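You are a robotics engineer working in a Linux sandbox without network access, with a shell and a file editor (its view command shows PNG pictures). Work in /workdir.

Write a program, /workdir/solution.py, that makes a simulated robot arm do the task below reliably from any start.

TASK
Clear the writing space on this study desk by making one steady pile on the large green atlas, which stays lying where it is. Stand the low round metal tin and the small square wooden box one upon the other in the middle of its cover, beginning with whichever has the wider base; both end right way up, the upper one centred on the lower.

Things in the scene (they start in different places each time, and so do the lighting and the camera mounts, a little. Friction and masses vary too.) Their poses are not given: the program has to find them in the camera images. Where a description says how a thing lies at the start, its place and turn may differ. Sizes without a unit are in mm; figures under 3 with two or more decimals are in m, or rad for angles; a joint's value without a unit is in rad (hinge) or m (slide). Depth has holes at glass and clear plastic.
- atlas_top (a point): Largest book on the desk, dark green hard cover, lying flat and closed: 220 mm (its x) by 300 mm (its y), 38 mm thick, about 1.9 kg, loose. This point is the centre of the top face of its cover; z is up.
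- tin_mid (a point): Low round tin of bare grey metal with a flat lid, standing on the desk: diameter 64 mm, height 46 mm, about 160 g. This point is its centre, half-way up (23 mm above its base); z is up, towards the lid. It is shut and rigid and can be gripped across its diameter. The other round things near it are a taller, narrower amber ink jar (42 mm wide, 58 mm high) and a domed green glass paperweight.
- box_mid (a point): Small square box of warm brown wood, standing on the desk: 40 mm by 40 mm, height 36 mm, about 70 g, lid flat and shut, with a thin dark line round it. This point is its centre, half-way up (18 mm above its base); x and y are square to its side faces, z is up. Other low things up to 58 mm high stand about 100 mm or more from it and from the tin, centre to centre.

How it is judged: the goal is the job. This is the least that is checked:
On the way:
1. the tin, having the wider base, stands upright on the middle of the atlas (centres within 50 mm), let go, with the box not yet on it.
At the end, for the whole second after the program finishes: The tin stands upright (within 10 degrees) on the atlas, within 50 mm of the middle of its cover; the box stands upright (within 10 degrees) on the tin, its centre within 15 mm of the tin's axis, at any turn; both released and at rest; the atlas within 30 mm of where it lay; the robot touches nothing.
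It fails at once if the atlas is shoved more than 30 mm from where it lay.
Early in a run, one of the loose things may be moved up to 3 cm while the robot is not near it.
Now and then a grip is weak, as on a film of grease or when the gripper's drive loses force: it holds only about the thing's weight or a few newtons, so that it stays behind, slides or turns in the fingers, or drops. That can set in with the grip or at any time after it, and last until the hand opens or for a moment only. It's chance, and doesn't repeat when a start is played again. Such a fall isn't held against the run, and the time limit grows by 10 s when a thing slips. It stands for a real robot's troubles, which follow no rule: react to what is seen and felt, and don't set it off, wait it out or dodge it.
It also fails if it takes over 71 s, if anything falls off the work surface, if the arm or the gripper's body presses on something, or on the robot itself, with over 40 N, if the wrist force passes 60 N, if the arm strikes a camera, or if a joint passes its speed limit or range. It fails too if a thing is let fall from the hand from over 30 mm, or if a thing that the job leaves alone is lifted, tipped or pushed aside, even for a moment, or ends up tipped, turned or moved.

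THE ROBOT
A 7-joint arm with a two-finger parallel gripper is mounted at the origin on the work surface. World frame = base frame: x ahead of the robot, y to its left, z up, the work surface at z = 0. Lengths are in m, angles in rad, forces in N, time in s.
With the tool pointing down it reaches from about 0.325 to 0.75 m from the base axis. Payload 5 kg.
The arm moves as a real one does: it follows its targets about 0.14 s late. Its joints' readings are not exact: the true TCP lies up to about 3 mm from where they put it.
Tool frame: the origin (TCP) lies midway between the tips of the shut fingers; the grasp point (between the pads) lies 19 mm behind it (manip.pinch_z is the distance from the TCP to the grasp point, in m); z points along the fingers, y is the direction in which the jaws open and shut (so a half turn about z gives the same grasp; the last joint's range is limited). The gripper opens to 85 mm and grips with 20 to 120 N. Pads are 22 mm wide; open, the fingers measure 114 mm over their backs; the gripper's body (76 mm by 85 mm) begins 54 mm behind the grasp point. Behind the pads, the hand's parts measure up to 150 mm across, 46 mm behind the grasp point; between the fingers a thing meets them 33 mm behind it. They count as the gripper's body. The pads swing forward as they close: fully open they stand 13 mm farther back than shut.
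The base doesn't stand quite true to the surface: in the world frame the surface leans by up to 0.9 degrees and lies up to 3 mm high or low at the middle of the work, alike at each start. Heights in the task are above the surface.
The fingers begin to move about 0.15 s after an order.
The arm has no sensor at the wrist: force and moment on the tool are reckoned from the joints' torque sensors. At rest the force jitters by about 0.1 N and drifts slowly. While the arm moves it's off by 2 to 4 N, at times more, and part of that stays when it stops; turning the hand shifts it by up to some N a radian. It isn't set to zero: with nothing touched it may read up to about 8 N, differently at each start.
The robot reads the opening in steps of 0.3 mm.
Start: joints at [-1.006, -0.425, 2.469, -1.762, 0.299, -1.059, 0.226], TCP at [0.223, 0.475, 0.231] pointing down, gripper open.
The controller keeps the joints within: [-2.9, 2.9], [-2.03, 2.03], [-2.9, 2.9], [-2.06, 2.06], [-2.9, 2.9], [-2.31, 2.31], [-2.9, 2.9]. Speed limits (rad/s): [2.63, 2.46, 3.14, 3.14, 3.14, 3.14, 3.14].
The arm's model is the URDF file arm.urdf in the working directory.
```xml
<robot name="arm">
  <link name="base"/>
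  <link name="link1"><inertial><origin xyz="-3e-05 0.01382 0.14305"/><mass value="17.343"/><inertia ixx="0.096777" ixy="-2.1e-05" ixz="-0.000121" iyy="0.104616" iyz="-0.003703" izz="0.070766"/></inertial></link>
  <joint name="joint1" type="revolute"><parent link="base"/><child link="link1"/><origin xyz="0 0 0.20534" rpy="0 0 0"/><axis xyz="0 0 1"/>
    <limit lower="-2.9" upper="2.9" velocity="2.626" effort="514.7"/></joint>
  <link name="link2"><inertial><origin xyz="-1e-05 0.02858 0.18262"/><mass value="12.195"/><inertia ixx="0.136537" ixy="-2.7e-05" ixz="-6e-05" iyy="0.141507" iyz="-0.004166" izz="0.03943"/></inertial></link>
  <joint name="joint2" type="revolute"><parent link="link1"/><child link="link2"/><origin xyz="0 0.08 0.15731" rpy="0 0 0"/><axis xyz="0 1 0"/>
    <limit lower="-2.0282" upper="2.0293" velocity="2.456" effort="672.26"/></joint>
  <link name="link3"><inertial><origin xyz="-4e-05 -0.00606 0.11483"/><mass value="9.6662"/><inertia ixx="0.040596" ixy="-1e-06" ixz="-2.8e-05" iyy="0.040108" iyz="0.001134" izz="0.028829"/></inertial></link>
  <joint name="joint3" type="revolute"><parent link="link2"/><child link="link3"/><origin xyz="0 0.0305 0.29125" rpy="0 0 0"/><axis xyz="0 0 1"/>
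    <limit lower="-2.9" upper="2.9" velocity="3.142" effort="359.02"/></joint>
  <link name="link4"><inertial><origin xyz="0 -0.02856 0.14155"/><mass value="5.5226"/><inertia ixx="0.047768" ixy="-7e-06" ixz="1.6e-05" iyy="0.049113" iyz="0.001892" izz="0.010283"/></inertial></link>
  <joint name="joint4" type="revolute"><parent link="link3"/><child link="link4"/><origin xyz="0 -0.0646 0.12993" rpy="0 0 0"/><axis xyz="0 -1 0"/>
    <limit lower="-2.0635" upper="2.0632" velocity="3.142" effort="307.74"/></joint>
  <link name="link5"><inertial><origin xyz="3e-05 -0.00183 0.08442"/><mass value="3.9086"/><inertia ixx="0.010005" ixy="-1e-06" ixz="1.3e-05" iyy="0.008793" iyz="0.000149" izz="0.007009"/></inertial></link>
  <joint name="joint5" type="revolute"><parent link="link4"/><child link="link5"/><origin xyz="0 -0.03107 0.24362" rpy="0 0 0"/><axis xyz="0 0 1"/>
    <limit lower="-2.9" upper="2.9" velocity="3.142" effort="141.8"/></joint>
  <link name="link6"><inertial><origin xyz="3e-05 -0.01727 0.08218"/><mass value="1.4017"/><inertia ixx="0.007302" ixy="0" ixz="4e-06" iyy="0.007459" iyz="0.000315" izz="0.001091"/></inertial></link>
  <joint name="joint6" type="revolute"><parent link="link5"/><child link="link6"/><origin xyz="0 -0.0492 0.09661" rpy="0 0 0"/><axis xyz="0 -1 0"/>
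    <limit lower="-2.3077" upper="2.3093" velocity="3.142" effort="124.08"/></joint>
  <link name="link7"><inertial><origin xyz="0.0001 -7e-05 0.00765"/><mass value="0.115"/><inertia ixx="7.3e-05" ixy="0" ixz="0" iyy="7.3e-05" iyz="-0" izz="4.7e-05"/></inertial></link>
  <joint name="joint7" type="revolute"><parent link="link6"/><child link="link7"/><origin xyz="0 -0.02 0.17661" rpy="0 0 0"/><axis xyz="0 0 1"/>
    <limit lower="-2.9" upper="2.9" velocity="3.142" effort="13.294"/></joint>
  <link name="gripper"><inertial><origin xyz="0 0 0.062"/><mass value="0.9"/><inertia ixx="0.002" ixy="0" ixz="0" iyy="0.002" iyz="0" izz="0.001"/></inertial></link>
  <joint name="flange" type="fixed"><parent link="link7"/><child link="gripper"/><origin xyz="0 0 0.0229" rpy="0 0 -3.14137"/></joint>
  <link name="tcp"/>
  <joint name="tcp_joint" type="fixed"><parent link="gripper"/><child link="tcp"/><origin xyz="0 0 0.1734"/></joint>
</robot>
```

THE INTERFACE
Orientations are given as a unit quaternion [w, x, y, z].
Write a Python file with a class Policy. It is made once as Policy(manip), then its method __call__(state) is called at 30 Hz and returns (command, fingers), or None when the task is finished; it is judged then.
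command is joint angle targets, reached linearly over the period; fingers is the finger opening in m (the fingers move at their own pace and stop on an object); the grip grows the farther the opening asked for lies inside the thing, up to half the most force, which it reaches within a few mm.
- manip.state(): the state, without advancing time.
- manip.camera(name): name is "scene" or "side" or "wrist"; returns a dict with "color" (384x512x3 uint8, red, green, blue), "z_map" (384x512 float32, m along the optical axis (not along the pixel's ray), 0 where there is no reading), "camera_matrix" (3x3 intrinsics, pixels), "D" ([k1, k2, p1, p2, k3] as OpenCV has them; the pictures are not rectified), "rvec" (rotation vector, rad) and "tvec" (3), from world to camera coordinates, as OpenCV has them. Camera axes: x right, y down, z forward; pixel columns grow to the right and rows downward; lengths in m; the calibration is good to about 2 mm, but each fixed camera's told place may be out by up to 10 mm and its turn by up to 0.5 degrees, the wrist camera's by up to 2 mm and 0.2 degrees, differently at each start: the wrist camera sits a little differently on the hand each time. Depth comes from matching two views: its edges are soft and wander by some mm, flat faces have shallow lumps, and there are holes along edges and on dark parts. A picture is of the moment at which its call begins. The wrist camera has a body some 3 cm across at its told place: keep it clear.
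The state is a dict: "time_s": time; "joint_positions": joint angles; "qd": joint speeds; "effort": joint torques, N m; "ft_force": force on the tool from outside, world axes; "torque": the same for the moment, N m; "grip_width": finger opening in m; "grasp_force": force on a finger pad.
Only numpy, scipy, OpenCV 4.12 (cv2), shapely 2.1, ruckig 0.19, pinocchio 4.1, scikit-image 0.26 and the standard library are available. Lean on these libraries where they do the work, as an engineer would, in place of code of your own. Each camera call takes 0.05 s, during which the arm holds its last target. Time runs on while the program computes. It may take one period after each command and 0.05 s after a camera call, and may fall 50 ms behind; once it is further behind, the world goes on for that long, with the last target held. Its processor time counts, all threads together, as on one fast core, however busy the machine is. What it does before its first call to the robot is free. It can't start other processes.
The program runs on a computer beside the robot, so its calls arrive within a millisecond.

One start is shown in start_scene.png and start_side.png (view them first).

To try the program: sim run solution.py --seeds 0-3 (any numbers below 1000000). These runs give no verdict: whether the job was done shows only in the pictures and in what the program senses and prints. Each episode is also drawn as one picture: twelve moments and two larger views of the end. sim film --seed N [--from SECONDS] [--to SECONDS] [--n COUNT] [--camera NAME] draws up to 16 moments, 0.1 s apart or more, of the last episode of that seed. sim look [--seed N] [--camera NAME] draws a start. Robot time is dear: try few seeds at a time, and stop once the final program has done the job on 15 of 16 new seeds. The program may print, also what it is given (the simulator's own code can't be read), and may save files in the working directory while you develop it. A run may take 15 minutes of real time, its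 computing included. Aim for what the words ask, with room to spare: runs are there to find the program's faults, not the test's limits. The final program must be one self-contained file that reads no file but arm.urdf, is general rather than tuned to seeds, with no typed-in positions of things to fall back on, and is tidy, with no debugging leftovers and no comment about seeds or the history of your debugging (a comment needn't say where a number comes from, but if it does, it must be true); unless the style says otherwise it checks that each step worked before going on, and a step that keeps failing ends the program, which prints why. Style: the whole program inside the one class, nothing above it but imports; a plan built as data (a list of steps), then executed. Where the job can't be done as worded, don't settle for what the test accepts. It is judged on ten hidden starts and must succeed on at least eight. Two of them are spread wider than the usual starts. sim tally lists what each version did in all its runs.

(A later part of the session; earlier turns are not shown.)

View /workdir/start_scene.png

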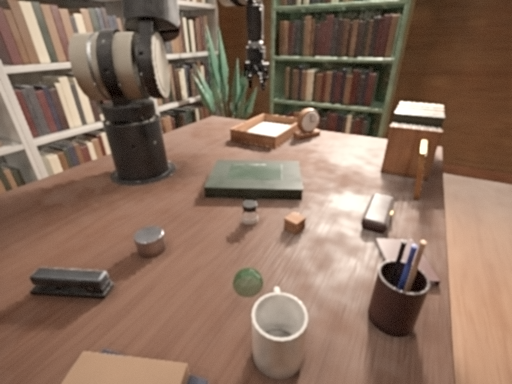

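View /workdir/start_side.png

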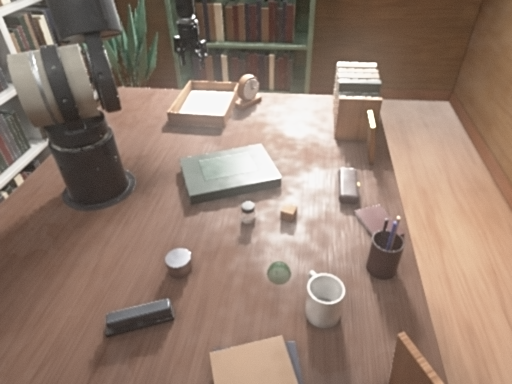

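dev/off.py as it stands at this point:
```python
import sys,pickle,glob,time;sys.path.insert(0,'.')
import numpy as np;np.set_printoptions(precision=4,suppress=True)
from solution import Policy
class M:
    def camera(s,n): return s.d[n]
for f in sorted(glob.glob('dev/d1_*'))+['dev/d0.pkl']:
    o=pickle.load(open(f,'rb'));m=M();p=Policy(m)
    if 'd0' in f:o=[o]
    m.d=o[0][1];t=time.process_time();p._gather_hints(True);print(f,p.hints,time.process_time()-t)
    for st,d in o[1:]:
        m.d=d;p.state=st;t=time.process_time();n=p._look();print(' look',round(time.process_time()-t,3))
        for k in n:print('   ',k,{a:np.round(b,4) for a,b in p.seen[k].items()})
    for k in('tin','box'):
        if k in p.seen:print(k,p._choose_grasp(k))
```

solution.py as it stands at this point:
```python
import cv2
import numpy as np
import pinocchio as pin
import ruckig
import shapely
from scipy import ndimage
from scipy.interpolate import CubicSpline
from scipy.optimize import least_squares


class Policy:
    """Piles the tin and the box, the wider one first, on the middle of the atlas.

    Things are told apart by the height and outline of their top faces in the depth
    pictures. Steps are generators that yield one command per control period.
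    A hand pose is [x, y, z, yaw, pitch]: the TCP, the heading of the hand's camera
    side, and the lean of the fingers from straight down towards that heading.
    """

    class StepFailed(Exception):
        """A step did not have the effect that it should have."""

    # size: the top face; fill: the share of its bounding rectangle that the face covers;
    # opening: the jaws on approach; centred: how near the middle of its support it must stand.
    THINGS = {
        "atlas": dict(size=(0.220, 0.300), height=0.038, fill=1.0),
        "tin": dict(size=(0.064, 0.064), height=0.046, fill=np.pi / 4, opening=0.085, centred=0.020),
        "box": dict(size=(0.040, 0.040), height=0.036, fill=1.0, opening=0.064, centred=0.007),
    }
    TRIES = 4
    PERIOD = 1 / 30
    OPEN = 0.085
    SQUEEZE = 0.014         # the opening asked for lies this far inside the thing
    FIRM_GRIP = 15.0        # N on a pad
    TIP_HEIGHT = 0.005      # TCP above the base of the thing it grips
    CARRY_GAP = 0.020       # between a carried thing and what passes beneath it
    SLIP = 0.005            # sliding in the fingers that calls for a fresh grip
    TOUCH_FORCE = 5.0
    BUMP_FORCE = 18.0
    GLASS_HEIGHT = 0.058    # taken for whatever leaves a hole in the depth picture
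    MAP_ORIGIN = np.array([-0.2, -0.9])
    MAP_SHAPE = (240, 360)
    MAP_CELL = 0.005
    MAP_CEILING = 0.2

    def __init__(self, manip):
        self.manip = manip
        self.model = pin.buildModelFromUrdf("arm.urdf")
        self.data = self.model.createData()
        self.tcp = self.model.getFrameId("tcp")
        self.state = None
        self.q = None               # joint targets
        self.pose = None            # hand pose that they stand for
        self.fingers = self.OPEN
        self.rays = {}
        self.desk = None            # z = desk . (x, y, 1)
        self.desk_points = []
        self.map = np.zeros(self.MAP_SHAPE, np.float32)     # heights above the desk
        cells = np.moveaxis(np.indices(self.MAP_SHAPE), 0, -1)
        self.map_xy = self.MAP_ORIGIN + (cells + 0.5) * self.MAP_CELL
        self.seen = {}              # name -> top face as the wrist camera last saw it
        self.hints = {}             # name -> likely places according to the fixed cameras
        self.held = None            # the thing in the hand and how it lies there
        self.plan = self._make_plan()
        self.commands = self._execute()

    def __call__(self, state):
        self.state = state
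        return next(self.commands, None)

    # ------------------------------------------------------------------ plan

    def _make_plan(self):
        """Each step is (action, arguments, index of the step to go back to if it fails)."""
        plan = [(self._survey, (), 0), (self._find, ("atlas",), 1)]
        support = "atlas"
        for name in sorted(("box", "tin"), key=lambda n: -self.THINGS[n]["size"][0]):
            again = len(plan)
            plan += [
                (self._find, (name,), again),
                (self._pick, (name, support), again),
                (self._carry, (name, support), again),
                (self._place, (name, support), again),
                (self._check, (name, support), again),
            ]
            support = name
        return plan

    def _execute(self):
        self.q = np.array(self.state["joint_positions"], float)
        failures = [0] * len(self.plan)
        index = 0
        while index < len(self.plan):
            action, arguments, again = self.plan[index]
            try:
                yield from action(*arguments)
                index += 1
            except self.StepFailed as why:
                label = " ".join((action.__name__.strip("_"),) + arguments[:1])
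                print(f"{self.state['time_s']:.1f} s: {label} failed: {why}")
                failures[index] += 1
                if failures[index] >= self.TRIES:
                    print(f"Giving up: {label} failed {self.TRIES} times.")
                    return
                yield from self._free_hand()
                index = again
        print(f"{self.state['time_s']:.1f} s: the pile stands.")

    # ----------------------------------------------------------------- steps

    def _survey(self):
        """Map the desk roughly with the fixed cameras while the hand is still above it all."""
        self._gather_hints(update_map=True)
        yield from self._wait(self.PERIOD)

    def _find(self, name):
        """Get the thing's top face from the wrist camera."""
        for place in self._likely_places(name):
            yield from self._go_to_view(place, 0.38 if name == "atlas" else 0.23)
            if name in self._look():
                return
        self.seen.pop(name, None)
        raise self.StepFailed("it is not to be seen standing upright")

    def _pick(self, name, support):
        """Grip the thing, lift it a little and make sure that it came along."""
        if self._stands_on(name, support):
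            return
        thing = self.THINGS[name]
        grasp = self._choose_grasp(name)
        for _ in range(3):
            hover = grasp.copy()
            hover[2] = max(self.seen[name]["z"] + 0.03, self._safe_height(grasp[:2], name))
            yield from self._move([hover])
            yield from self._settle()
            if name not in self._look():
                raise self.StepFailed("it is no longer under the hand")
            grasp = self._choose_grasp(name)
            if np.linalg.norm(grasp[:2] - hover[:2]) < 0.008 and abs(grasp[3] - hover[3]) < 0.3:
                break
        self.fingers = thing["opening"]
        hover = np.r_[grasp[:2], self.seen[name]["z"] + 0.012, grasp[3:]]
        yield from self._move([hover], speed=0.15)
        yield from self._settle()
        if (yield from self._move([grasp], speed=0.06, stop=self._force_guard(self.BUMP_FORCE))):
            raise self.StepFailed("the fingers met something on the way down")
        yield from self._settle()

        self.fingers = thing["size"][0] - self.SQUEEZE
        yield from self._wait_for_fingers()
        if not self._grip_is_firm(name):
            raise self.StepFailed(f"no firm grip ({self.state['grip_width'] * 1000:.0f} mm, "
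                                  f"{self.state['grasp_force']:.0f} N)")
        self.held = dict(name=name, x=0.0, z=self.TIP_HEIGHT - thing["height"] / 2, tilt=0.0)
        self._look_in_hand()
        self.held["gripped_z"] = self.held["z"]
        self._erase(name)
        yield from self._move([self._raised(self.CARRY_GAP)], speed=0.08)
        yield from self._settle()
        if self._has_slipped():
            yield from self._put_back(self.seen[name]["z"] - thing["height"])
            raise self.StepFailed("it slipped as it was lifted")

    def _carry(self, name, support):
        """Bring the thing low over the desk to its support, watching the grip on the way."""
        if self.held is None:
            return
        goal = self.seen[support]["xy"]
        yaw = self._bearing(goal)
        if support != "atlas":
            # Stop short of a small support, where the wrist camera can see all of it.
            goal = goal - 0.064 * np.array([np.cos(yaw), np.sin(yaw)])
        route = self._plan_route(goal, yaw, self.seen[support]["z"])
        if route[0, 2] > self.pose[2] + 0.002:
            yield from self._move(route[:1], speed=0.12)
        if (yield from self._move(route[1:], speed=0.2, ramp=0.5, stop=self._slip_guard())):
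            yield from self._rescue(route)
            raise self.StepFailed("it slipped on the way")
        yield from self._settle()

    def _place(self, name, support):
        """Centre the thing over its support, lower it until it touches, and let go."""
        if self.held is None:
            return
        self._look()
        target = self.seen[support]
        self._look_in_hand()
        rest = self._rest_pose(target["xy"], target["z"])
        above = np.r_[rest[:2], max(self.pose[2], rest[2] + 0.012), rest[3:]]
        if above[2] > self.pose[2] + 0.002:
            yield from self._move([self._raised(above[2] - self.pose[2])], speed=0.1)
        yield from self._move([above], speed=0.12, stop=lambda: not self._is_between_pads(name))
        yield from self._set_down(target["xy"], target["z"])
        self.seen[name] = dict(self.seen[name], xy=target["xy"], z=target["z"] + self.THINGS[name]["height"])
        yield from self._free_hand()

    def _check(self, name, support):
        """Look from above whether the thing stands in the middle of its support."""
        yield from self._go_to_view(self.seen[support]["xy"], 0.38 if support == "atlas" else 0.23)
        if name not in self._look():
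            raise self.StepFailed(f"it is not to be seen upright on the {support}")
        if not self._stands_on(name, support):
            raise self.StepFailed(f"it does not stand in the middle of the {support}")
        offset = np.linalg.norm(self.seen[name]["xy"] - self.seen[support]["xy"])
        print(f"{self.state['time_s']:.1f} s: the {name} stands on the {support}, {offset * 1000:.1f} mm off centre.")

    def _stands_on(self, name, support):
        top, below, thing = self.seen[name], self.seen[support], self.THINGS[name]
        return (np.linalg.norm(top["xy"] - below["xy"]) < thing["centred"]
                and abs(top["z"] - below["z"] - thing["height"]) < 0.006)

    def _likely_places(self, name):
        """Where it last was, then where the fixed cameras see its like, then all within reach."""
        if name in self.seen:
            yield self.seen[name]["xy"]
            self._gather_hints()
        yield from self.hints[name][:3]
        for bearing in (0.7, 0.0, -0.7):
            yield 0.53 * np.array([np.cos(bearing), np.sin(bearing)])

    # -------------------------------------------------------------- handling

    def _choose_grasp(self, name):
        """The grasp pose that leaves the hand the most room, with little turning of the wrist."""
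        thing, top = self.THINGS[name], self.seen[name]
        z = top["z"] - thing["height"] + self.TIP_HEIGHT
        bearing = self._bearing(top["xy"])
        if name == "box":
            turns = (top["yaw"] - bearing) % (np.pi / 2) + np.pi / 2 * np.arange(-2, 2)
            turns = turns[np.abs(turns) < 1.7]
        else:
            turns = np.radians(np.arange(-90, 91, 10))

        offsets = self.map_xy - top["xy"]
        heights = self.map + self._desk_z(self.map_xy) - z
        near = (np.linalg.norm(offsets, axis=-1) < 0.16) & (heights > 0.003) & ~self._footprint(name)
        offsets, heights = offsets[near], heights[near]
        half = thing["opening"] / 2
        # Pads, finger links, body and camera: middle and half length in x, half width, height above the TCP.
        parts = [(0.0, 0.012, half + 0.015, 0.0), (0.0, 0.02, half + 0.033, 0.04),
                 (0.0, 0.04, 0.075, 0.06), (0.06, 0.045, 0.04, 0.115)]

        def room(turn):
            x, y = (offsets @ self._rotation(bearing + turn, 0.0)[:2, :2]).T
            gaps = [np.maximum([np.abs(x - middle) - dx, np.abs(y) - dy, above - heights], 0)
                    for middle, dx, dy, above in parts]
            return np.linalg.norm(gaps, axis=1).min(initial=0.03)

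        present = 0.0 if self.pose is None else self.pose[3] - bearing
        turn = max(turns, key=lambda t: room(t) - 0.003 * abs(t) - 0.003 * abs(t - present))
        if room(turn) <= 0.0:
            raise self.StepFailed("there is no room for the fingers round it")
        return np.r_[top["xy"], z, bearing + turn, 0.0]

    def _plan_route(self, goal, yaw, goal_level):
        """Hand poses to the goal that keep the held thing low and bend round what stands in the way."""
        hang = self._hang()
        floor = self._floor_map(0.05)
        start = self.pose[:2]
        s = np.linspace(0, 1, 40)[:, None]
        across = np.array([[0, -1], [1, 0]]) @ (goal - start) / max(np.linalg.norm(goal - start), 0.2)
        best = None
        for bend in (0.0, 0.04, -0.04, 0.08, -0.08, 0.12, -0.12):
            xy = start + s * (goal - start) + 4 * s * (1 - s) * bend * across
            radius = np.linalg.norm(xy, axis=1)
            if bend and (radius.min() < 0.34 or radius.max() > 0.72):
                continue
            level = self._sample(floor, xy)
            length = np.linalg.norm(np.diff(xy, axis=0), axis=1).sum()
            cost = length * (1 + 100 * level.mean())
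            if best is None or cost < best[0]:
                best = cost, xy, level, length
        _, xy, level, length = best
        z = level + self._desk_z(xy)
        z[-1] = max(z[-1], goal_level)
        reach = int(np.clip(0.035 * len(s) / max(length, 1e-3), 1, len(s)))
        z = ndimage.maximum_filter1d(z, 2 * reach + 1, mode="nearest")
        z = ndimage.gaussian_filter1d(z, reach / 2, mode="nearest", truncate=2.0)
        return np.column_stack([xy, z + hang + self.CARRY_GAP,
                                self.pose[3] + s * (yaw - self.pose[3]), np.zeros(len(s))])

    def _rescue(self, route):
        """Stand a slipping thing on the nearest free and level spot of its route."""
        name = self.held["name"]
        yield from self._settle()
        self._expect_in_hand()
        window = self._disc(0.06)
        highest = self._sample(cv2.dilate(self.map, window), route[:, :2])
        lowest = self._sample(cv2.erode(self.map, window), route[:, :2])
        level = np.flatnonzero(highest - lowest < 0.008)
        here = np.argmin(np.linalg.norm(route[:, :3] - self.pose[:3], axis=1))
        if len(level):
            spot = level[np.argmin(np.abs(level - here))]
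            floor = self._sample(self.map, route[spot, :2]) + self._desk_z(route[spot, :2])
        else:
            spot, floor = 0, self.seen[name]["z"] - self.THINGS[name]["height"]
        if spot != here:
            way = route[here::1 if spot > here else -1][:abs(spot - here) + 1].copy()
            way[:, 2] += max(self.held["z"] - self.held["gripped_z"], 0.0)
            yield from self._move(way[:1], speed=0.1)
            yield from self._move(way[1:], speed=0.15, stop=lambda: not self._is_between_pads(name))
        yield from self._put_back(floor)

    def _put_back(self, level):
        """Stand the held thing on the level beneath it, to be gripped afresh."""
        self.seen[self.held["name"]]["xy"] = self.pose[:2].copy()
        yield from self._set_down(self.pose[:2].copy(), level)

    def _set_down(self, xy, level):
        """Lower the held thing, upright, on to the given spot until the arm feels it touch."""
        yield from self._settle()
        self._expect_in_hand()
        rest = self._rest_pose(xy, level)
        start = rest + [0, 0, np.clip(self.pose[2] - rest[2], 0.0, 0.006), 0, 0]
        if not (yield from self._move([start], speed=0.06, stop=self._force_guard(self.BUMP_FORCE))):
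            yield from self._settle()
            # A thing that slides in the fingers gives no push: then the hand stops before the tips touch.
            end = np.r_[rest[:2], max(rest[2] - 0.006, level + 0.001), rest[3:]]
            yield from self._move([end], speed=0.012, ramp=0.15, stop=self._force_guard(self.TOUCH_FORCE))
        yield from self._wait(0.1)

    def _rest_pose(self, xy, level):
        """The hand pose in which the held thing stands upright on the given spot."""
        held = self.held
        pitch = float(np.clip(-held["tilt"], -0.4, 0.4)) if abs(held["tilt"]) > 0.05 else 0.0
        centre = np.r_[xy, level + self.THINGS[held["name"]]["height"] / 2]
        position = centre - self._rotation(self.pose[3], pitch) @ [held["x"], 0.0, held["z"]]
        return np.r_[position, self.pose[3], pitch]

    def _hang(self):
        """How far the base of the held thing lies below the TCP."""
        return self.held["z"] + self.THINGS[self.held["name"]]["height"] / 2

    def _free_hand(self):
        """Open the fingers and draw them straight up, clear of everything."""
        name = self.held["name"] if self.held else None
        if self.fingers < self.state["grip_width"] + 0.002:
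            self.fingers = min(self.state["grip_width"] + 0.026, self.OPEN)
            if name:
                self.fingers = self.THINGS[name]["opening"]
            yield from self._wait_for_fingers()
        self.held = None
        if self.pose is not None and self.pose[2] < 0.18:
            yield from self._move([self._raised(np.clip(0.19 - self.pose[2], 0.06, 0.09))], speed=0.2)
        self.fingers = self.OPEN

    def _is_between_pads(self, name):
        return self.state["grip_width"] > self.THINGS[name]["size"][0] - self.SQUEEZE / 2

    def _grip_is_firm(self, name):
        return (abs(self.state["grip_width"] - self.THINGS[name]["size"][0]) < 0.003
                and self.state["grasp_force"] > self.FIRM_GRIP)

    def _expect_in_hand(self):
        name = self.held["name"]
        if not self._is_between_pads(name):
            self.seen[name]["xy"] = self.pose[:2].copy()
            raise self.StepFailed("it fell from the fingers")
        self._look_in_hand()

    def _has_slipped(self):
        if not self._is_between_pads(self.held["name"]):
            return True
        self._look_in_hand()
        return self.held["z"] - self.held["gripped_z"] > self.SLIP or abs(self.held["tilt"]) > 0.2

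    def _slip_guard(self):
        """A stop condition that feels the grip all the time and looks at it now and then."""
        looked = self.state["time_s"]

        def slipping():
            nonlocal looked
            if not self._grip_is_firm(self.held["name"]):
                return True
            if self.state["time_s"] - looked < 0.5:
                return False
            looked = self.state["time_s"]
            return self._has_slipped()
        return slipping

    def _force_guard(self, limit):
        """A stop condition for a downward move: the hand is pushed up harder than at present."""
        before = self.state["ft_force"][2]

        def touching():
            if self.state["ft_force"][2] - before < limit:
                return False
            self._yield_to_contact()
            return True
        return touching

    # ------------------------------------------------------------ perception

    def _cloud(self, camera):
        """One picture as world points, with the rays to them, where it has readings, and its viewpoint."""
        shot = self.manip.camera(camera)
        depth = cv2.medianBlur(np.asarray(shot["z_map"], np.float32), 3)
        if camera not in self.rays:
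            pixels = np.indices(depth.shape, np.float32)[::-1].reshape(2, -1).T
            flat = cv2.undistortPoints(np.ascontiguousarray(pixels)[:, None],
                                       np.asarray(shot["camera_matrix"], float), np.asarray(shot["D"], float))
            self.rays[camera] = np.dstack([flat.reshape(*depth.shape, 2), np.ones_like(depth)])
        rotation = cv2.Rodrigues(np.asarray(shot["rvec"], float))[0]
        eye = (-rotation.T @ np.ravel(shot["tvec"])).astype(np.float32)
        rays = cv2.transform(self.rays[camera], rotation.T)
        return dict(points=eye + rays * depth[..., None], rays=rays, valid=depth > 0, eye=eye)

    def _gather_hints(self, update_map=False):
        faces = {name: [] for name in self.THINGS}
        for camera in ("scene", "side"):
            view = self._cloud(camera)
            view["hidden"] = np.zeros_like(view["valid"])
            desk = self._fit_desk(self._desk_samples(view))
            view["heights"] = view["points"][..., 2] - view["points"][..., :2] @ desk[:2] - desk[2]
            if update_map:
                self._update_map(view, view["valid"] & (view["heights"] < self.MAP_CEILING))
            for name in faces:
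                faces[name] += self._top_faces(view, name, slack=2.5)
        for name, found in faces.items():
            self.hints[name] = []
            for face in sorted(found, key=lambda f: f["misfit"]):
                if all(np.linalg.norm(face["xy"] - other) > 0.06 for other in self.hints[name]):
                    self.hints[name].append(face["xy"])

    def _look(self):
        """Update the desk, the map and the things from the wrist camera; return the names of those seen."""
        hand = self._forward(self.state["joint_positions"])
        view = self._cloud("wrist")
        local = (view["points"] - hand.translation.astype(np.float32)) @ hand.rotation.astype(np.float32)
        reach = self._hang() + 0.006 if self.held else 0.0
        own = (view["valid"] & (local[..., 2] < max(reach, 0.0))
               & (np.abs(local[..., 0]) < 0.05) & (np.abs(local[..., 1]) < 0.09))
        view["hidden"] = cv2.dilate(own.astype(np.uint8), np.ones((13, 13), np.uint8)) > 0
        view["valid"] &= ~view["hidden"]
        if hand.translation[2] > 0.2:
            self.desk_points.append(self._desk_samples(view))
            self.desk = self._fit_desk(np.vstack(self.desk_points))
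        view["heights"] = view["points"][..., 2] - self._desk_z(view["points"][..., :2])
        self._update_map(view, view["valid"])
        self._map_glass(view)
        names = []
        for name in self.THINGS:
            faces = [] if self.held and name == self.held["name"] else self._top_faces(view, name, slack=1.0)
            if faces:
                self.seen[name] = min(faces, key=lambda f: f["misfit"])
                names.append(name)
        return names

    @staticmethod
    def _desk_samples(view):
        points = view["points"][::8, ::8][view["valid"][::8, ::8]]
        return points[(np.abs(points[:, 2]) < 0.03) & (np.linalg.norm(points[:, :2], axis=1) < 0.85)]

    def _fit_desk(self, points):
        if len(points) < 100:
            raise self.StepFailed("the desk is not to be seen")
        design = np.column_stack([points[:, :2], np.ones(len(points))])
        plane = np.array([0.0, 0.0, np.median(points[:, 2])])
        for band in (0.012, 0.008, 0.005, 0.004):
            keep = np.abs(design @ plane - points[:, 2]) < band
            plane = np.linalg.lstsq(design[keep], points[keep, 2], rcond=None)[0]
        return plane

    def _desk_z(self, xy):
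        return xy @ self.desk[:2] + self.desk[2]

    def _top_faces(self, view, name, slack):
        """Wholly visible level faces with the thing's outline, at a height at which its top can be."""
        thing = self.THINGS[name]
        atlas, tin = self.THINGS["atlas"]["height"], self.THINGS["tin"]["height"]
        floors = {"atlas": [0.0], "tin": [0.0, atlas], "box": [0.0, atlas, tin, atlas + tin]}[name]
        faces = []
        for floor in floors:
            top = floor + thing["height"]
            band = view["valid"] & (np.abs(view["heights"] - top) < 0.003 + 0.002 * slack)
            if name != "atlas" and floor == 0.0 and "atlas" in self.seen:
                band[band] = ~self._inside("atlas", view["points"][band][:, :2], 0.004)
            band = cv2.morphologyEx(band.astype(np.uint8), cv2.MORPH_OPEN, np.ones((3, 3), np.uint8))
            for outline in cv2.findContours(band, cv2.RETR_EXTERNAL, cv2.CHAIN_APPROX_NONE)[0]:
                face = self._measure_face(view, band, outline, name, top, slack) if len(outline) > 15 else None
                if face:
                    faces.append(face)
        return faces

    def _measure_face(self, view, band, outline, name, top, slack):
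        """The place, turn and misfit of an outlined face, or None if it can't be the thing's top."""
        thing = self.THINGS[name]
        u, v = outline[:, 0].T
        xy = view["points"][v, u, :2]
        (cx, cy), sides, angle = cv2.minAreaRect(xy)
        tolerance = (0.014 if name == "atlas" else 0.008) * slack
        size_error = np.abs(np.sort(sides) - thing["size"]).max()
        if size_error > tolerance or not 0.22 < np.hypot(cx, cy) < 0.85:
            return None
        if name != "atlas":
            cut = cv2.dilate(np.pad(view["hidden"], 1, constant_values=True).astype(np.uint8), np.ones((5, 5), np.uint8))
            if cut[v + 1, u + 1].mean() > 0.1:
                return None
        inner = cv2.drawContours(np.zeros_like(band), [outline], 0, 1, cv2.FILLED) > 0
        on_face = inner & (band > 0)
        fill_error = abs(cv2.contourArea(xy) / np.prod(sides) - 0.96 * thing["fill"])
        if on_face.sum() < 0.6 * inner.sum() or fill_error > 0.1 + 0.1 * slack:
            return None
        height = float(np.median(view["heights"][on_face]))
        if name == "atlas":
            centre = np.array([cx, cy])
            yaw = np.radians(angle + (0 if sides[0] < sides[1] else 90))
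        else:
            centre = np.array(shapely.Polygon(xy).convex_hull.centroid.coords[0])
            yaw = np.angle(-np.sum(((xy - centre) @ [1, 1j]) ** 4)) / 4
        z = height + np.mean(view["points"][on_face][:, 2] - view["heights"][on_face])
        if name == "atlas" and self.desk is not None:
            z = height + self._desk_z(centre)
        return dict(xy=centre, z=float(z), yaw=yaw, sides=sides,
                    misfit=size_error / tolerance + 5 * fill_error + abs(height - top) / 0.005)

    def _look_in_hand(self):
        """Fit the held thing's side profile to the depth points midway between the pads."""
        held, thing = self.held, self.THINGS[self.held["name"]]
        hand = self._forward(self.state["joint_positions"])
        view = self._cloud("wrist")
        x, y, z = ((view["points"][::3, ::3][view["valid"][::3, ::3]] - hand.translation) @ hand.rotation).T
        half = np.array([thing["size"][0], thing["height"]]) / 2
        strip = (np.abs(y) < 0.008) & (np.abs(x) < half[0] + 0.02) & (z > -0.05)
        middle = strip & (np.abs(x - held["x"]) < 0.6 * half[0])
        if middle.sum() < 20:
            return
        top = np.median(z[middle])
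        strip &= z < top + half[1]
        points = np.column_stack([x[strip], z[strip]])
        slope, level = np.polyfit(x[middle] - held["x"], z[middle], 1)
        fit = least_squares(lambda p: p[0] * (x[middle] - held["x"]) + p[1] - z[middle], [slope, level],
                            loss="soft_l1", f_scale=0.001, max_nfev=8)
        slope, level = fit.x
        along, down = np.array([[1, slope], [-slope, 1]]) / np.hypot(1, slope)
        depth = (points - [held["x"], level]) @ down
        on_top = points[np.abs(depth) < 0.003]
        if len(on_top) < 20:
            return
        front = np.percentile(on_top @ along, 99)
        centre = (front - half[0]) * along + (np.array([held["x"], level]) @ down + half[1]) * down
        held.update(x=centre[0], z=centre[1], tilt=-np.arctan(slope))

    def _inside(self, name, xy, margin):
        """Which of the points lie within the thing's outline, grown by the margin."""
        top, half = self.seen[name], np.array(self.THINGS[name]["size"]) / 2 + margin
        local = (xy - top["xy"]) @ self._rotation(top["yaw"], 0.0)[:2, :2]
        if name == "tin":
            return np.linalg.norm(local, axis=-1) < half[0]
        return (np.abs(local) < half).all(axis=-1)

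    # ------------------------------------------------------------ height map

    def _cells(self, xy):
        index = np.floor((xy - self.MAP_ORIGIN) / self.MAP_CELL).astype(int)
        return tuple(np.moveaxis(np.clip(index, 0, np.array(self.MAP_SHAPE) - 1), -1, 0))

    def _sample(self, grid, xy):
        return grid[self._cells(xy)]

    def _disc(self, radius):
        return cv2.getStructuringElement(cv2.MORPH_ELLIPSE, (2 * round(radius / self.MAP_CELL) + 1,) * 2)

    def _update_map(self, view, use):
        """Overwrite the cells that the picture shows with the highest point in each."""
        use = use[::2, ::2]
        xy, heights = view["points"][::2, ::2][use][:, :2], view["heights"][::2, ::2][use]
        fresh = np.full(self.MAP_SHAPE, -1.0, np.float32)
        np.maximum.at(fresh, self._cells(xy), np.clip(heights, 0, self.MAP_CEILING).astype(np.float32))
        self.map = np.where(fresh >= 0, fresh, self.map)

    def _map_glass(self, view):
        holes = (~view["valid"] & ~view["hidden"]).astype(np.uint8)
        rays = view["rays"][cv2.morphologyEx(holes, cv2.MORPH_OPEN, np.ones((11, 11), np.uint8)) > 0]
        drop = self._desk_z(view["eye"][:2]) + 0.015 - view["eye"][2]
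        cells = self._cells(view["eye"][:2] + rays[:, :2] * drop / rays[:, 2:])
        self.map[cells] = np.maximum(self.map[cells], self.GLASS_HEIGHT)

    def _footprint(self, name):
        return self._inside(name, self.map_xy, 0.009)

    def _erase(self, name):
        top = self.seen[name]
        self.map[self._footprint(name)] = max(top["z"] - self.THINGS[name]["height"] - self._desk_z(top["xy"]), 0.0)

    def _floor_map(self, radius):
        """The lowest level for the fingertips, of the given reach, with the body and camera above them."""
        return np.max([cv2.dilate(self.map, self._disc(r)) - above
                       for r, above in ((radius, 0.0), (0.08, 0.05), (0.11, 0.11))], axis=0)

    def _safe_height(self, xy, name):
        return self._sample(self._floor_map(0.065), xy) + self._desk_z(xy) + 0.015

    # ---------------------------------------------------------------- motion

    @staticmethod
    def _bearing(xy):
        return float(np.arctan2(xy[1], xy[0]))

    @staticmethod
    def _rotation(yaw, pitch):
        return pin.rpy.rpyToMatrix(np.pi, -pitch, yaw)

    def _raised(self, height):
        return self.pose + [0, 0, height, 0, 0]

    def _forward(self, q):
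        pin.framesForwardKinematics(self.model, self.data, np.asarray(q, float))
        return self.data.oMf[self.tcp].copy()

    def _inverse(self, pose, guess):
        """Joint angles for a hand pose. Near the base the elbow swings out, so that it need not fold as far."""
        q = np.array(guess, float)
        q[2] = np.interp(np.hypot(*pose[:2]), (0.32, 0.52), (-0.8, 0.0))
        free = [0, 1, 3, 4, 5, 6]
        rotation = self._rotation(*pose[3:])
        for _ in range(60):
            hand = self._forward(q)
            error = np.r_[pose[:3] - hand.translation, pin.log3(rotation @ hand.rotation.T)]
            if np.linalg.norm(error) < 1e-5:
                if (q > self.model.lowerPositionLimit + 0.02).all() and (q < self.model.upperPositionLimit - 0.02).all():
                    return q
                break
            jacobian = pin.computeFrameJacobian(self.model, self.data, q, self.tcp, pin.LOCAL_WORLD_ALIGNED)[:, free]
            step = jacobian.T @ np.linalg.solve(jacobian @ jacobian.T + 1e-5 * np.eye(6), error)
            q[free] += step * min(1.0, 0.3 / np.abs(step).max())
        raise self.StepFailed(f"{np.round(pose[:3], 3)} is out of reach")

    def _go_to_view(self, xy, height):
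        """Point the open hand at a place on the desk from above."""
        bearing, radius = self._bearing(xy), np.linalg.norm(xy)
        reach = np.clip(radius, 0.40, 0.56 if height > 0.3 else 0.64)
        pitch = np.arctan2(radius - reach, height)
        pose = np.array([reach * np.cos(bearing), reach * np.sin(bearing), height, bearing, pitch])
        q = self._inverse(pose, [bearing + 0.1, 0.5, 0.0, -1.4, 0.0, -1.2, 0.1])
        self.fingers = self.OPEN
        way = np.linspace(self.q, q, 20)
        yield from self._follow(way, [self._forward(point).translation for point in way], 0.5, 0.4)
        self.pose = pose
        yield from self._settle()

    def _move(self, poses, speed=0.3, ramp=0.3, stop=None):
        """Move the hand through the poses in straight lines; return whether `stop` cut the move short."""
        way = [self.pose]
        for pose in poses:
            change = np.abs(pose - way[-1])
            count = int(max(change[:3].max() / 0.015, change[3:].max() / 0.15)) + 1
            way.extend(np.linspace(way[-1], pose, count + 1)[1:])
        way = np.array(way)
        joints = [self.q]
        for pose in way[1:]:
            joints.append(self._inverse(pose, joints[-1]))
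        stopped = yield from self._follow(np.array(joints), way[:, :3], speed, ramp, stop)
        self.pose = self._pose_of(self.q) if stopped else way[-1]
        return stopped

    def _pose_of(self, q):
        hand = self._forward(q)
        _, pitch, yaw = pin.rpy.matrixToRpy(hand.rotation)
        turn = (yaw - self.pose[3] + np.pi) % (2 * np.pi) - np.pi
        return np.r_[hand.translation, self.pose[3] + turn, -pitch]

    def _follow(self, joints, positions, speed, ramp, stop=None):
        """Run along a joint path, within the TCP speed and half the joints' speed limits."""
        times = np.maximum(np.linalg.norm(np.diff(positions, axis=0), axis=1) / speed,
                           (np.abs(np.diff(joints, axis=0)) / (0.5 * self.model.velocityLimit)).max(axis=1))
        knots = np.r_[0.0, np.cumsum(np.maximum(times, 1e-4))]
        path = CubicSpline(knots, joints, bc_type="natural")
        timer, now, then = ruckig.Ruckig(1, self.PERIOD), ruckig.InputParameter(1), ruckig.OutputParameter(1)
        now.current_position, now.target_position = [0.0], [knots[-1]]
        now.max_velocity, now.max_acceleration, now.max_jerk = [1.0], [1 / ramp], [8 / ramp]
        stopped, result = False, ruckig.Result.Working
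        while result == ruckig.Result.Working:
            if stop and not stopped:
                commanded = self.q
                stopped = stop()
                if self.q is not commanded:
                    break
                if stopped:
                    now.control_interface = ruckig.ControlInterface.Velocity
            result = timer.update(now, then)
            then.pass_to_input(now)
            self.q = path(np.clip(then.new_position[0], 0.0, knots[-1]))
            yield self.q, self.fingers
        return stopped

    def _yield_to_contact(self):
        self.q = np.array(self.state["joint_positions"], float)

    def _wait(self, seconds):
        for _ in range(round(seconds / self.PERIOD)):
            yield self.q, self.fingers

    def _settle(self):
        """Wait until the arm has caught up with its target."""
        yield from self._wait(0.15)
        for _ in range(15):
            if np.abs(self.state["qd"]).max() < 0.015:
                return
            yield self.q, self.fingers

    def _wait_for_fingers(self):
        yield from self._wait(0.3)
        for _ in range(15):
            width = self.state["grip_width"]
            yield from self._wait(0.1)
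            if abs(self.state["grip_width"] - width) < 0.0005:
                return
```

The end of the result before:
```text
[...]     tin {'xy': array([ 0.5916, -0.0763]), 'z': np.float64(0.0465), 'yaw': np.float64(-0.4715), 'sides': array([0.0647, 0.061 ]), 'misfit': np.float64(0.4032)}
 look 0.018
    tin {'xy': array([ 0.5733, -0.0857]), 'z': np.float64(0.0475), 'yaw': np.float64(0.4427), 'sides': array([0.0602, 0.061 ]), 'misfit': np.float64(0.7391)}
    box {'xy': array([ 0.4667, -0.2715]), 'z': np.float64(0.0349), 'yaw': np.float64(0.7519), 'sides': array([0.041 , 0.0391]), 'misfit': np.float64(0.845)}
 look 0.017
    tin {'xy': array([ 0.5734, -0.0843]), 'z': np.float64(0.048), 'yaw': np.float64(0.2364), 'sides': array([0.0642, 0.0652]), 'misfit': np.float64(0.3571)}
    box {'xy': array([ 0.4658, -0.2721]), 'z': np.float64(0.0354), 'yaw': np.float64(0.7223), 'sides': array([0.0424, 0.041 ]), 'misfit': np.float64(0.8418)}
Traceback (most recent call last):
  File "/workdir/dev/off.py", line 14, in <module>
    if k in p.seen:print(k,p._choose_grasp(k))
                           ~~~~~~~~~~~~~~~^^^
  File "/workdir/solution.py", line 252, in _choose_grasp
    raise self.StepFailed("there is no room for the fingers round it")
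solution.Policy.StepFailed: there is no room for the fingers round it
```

```bash
cd /workdir; sed -i "s/^    for k in('tin','box'):/    maps.append(cv2.resize(hcol(p.map,p.map>-1)[::-1,::-1][20:170,70:310],None,fx=4,fy=4,interpolation=0))\n    for k in('tin','box'):/; s/^from solution.*/&\nfrom dev.vis import *\nmaps=[]/; s/        if k in p.seen:print(k,p._choose_grasp(k))/        try:print(k,p._choose_grasp(k))\n        except Exception as e:print(k,repr(e))/" dev/off.py; echo "cv2.imwrite('m.png',np.vstack([np.hstack(maps[:2]),np.hstack(maps[2:4])]))" >> dev/off.py; python3 dev/off.py
```

View /workdir/m.png

```text
dev/d1_179921839371.pkl {'atlas': [array([0.6606, 0.1217])], 'tin': [array([ 0.5877, -0.068 ])], 'box': [array([ 0.4662, -0.263 ])]} 0.08327912399999993
 look 0.036
    tin {'xy': array([ 0.5916, -0.0763]), 'z': np.float64(0.0465), 'yaw': np.float64(-0.4715), 'sides': array([0.0647, 0.061 ]), 'misfit': np.float64(0.4032)}
 look 0.02
    tin {'xy': array([ 0.5733, -0.0857]), 'z': np.float64(0.0475), 'yaw': np.float64(0.4427), 'sides': array([0.0602, 0.061 ]), 'misfit': np.float64(0.7391)}
    box {'xy': array([ 0.4667, -0.2715]), 'z': np.float64(0.0349), 'yaw': np.float64(0.7519), 'sides': array([0.041 , 0.0391]), 'misfit': np.float64(0.845)}
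 look 0.017
    tin {'xy': array([ 0.5734, -0.0843]), 'z': np.float64(0.048), 'yaw': np.float64(0.2364), 'sides': array([0.0642, 0.0652]), 'misfit': np.float64(0.3571)}
    box {'xy': array([ 0.4658, -0.2721]), 'z': np.float64(0.0354), 'yaw': np.float64(0.7223), 'sides': array([0.0424, 0.041 ]), 'misfit': np.float64(0.8418)}
tin StepFailed('there is no room for the fingers round it')
box [ 0.4658 -0.2721  0.0044  0.7223  0.    ]
dev/d1_179921839376.pkl {'atlas': [array([0.5579, 0.165 ])], 'tin': [array([ 0.6657, -0.0364])], 'box': [array([ 0.4577, -0.1379])]} 0.08638636299999991
 look 0.039
    atlas {'xy': array([0.5657, 0.1724]), 'z': np.float64(0.0402), 'yaw': np.float64(2.6425), 'sides': array([0.303 , 0.2225]), 'misfit': np.float64(0.898)}
    tin {'xy': array([ 0.6741, -0.0373]), 'z': np.float64(0.046), 'yaw': np.float64(-0.4506), 'sides': array([0.0608, 0.0627]), 'misfit': np.float64(0.5192)}
    box {'xy': array([ 0.4626, -0.1246]), 'z': np.float64(0.0346), 'yaw': np.float64(-0.3026), 'sides': array([0.0413, 0.0376]), 'misfit': np.float64(1.0136)}
 look 0.02
    tin {'xy': array([ 0.6652, -0.024 ]), 'z': np.float64(0.0472), 'yaw': np.float64(0.5758), 'sides': array([0.0621, 0.0625]), 'misfit': np.float64(0.3402)}
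    box {'xy': array([ 0.4632, -0.1269]), 'z': np.float64(0.0351), 'yaw': np.float64(-0.3689), 'sides': array([0.0387, 0.0385]), 'misfit': np.float64(0.6437)}
 look 0.016
tin [ 0.6652 -0.024   0.0062  0.8366  0.    ]
box [ 0.4632 -0.1269  0.0041 -0.3689  0.    ]
dev/d1_179921839377.pkl {'atlas': [array([0.4883, 0.2493])], 'tin': [array([ 0.5208, -0.1987])], 'box': [array([ 0.5004, -0.3353])]} 0.08457217500000014
 look 0.036
    atlas {'xy': array([0.4873, 0.2493]), 'z': np.float64(0.0411), 'yaw': np.float64(2.7532), 'sides': array([0.3043, 0.2228]), 'misfit': np.float64(0.4589)}
 look 0.018
    tin {'xy': array([ 0.5105, -0.213 ]), 'z': np.float64(0.0454), 'yaw': np.float64(-0.3161), 'sides': array([0.0599, 0.0614]), 'misfit': np.float64(0.7777)}
    box {'xy': array([ 0.5077, -0.3334]), 'z': np.float64(0.034), 'yaw': np.float64(0.536), 'sides': array([0.0414, 0.0402]), 'misfit': np.float64(0.7663)}
 look 0.016
    tin {'xy': array([ 0.5101, -0.213 ]), 'z': np.float64(0.0455), 'yaw': np.float64(0.2902), 'sides': array([0.0634, 0.0622]), 'misfit': np.float64(0.343)}
    box {'xy': array([ 0.5075, -0.3336]), 'z': np.float64(0.034), 'yaw': np.float64(0.5493), 'sides': array([0.0431, 0.0409]), 'misfit': np.float64(0.7853)}
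tin [ 0.5101 -0.213   0.0045 -0.2211  0.    ]
box StepFailed('there is no room for the fingers round it')
dev/d0.pkl {'atlas': [array([0.5146, 0.1077])], 'tin': [array([ 0.3677, -0.2453])], 'box': [array([ 0.5553, -0.2033])]} 0.07909160900000001
tin KeyError('tin')
box KeyError('box')
```

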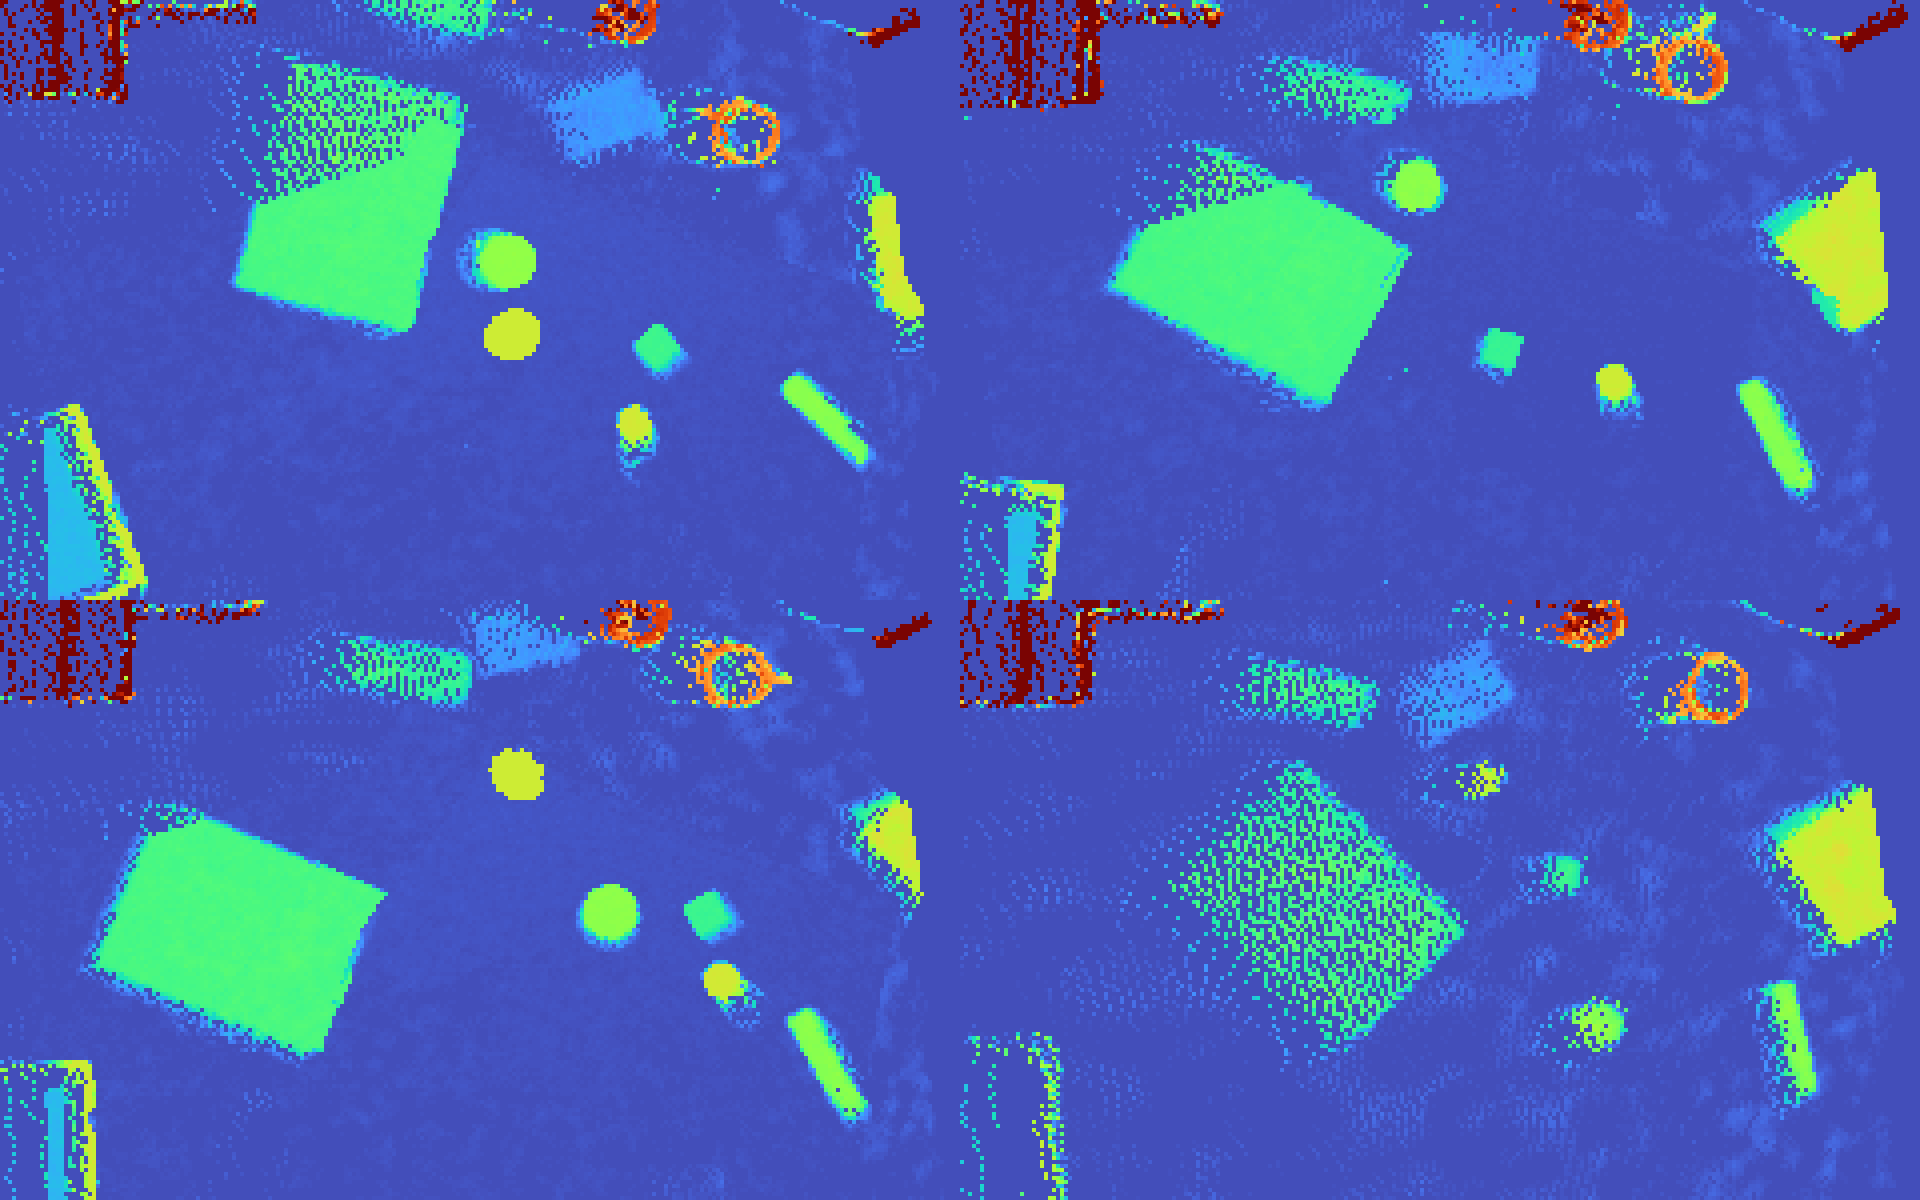

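```bash
cd /workdir; cat > dev/ed.py <<'E'
def sub(a,b,f='solution.py'):
    s=open(f).read();assert s.count(a)==1,(s.count(a),a);open(f,'w').write(s.replace(a,b))
def between(a,b,new,f='solution.py'):
    s=open(f).read();i=s.index(a);j=s.index(b,i);open(f,'w').write(s[:i]+new+s[j:])
E
cat > /tmp/e.py <<'E'
import sys;sys.path.insert(0,'dev');from ed import *
between('    def _update_map(','    def _map_glass','''    def _update_map(self, view, use):
        """Overwrite the cells that the picture shows with the highest point in each."""
        heights = np.clip(view["heights"], 0, self.MAP_CEILING).astype(np.float32)
        # Soft depth edges hang skirts behind low things: steep parts count as the level at their foot.
        lowest = cv2.erode(np.where(use, heights, np.float32(1.0)), np.ones((5, 5), np.uint8))
        steep = (heights - lowest > 0.004) & (heights < self.GLASS_HEIGHT)
        foot = cv2.erode(lowest, np.ones((17, 17), np.uint8))
        use, heights = use[::2, ::2], np.where(steep, foot, heights)[::2, ::2]
        fresh = np.full(self.MAP_SHAPE, -1.0, np.float32)
        np.maximum.at(fresh, self._cells(view["points"][::2, ::2][use][:, :2]), heights[use])
        self.map = np.where(fresh >= 0, fresh, self.map)

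''')
sub('''        self._update_map(view, view["valid"])
        self._map_glass(view)
        names = []''','''        names = []''')
sub('''                self.seen[name] = min(faces, key=lambda f: f["misfit"])
                names.append(name)
''','''                face = min(faces, key=lambda f: f["misfit"])
                if name in self.seen and np.linalg.norm(face["xy"] - self.seen[name]["xy"]) > 0.008:
                    self._erase(name)
                self.seen[name] = face
                names.append(name)
        self._update_map(view, view["valid"])
        self._map_glass(view)
''')
sub('self.map_xy, 0.009)','self.map_xy, 0.011)')
between('    def _force_guard(','    # ------------------------------------------------------------ perc','')
sub('''self._move([grasp], speed=0.06, stop=self._force_guard(self.BUMP_FORCE))''','self._lower(grasp, 0.06, self.BUMP_FORCE)')
sub('''self._move([start], speed=0.06, stop=self._force_guard(self.BUMP_FORCE))''','self._lower(start, 0.06, self.BUMP_FORCE)')
sub('''self._move([end], speed=0.012, ramp=0.15, stop=self._force_guard(self.TOUCH_FORCE))''','self._lower(end, 0.012, self.TOUCH_FORCE)')
between('    def _yield_to_contact','    def _wait(','')
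sub('''                commanded = self.q
                stopped = stop()
                if self.q is not commanded:
                    break
''','''                stopped = stop()
                if stopped and abrupt:
                    self.q = np.array(self.state["joint_positions"], float)
                    break
''')
sub('speed, ramp, stop=None):','speed, ramp, stop=None, abrupt=False):')
sub('ramp=0.3, stop=None):','ramp=0.3, stop=None, abrupt=False):')
sub('speed, ramp, stop)','speed, ramp, stop, abrupt)')
sub('''    def _pose_of(''','''    def _lower(self, pose, speed, force):
        """Move down to the pose, halting at once if the hand is pushed up; return whether it was."""
        before = self.state["ft_force"][2]
        return (yield from self._move([pose], speed, ramp=0.2, abrupt=True,
                                      stop=lambda: self.state["ft_force"][2] - before > force))

    def _pose_of(''')
sub('np.clip(-held["tilt"]','np.clip(held["tilt"]')
sub('tilt=-np.arctan(slope)','tilt=np.arctan(slope)')
E
python3 /tmp/e.py; python3 dev/off.py | grep -v '^ '
cat > dev/wrap.py <<'E'


import pickle, time, os
Base = Policy
class Rec:
    def __init__(s, m, p): s.m, s.p = m, p; s.pinch_z = m.pinch_z
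    def state(s): return s.m.state()
    def camera(s, n):
        c = s.m.camera(n); s.p.shots.append((n, s.p.state, c, dict(s.p.held) if s.p.held else None)); return c
class Policy(Base):
    def __init__(s, m):
        s.shots, s.log, s.notes = [], [], []
        Base.__init__(s, Rec(m, s))
    def note(s, *a): s.notes.append(f"{s.state['time_s']:.2f} " + " ".join(map(str, a)))
    def _look(s):
        n = Base._look(s); s.note('look', {k: np.round(np.r_[s.seen[k]['xy'], s.seen[k]['z'], s.seen[k]['sides']] * 1000, 1).tolist() for k in n}); return n
    def _look_in_hand(s):
        r = Base._look_in_hand(s); h = s.held; s.note('hand x %.1f z %.1f tilt %.3f w %.1f F %.0f' % (h['x']*1e3, h['z']*1e3, h['tilt'], s.state['grip_width']*1e3, s.state['grasp_force'])); return r
    def _lower(s, pose, v, f):
        r = yield from Base._lower(s, pose, v, f); s.note('lower', np.round(pose, 4), v, r, 'z %.4f' % s.pose[2]); return r
    def __call__(s, st):
        try: r = Base.__call__(s, st)
        except Exception:
            import traceback; traceback.print_exc(); print(traceback.format_exc()); r = None
        s.log.append((st, r))
        if r is None:
            k = 0
            while os.path.exists(f'dev/log/{k}.pkl'): k += 1
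            print('log', k)
            open(f'dev/log/{k}.txt', 'w').write('\n'.join(s.notes) + '\n')
            pickle.dump((s.shots, s.log, s.map), open(f'dev/log/{k}.pkl', 'wb'))
        return r
E
mkdir -p dev/log; cat solution.py dev/wrap.py > dev/run.py; sim run dev/run.py --seeds 0-1; cat dev/log/*.txt
```

```text
dev/d1_179921839371.pkl {'atlas': [array([0.6606, 0.1217])], 'tin': [array([ 0.5877, -0.068 ])], 'box': [array([ 0.4662, -0.263 ])]} 0.0761972500000001
tin [ 0.5734 -0.0843  0.007   0.0286  0.    ]
box [ 0.4658 -0.2721  0.0044 -0.8485  0.    ]
dev/d1_179921839376.pkl {'atlas': [array([0.5579, 0.165 ])], 'tin': [array([ 0.6657, -0.0364])], 'box': [array([ 0.4577, -0.1379])]} 0.06714230599999982
tin [ 0.6652 -0.024   0.0062 -0.2106  0.    ]
box [ 0.4632 -0.1269  0.0041 -0.3689  0.    ]
dev/d1_179921839377.pkl {'atlas': [array([0.4883, 0.2493])], 'tin': [array([ 0.5208, -0.1987])], 'box': [array([ 0.5004, -0.3353])]} 0.08101675899999994
tin [ 0.5101 -0.213   0.0045 -0.5701  0.    ]
box [ 0.5075 -0.3336  0.003   0.5493  0.    ]
dev/d0.pkl {'atlas': [array([0.5146, 0.1077])], 'tin': [array([ 0.3677, -0.2453])], 'box': [array([ 0.5553, -0.2033])]} 0.08276493100000004
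tin KeyError('tin')
box KeyError('box')
seed 0: stopped at 30.86 s: the force at the wrist passed 60 N (30.86 s)
  peaks (forces smoothed over 0.04 s; joint_speed as a share of its limit): {'wrist_N': 61.59, 'joint_speed': 0.5}
  printed:
    17.7 s: the tin stands on the atlas, 0.9 mm off centre.
seed 1: stopped at 34.20 s: the force at the wrist passed 60 N (34.2 s)
  peaks (forces smoothed over 0.04 s; joint_speed as a share of its limit): {'wrist_N': 63.45, 'joint_speed': 0.5}
  printed:
    18.3 s: the tin stands on the atlas, 1.5 mm off centre.
seed 0 drawn, picture: /workdir/pics/film_6_0.png
seed 1 drawn, picture: /workdir/pics/film_6_1.png
2 run
cat: 'dev/log/*.txt': No such file or directory
```

View /workdir/pics/film_6_0.png

```bash
cd /workdir; sim film --seed 0 --from 27.5 --to 30.9 --n 8 --camera wrist
```

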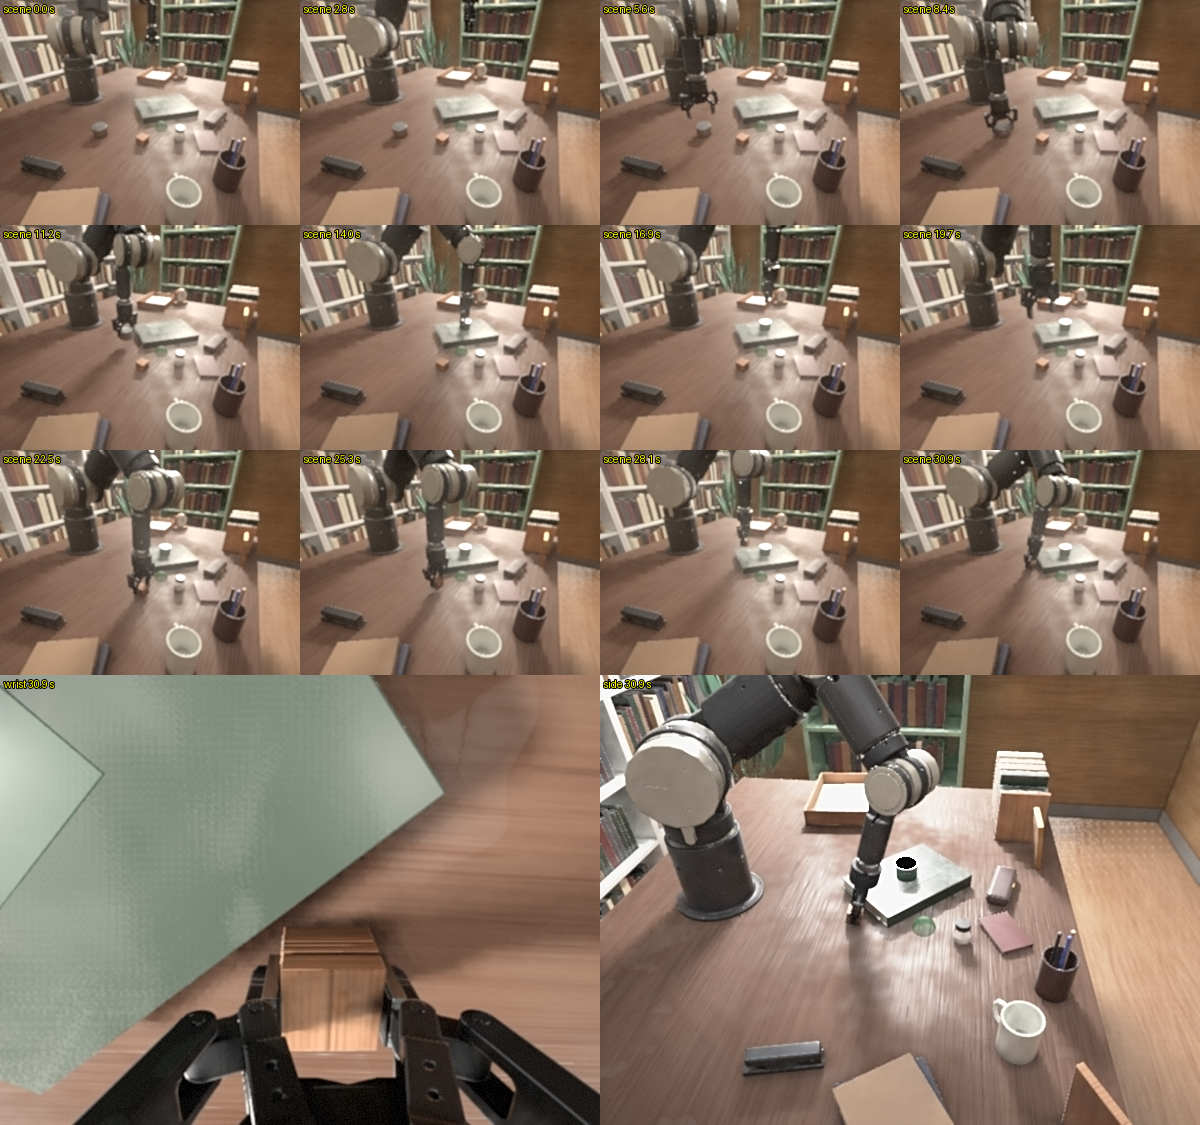

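```text
picture: /workdir/pics/part_0_0.png
```

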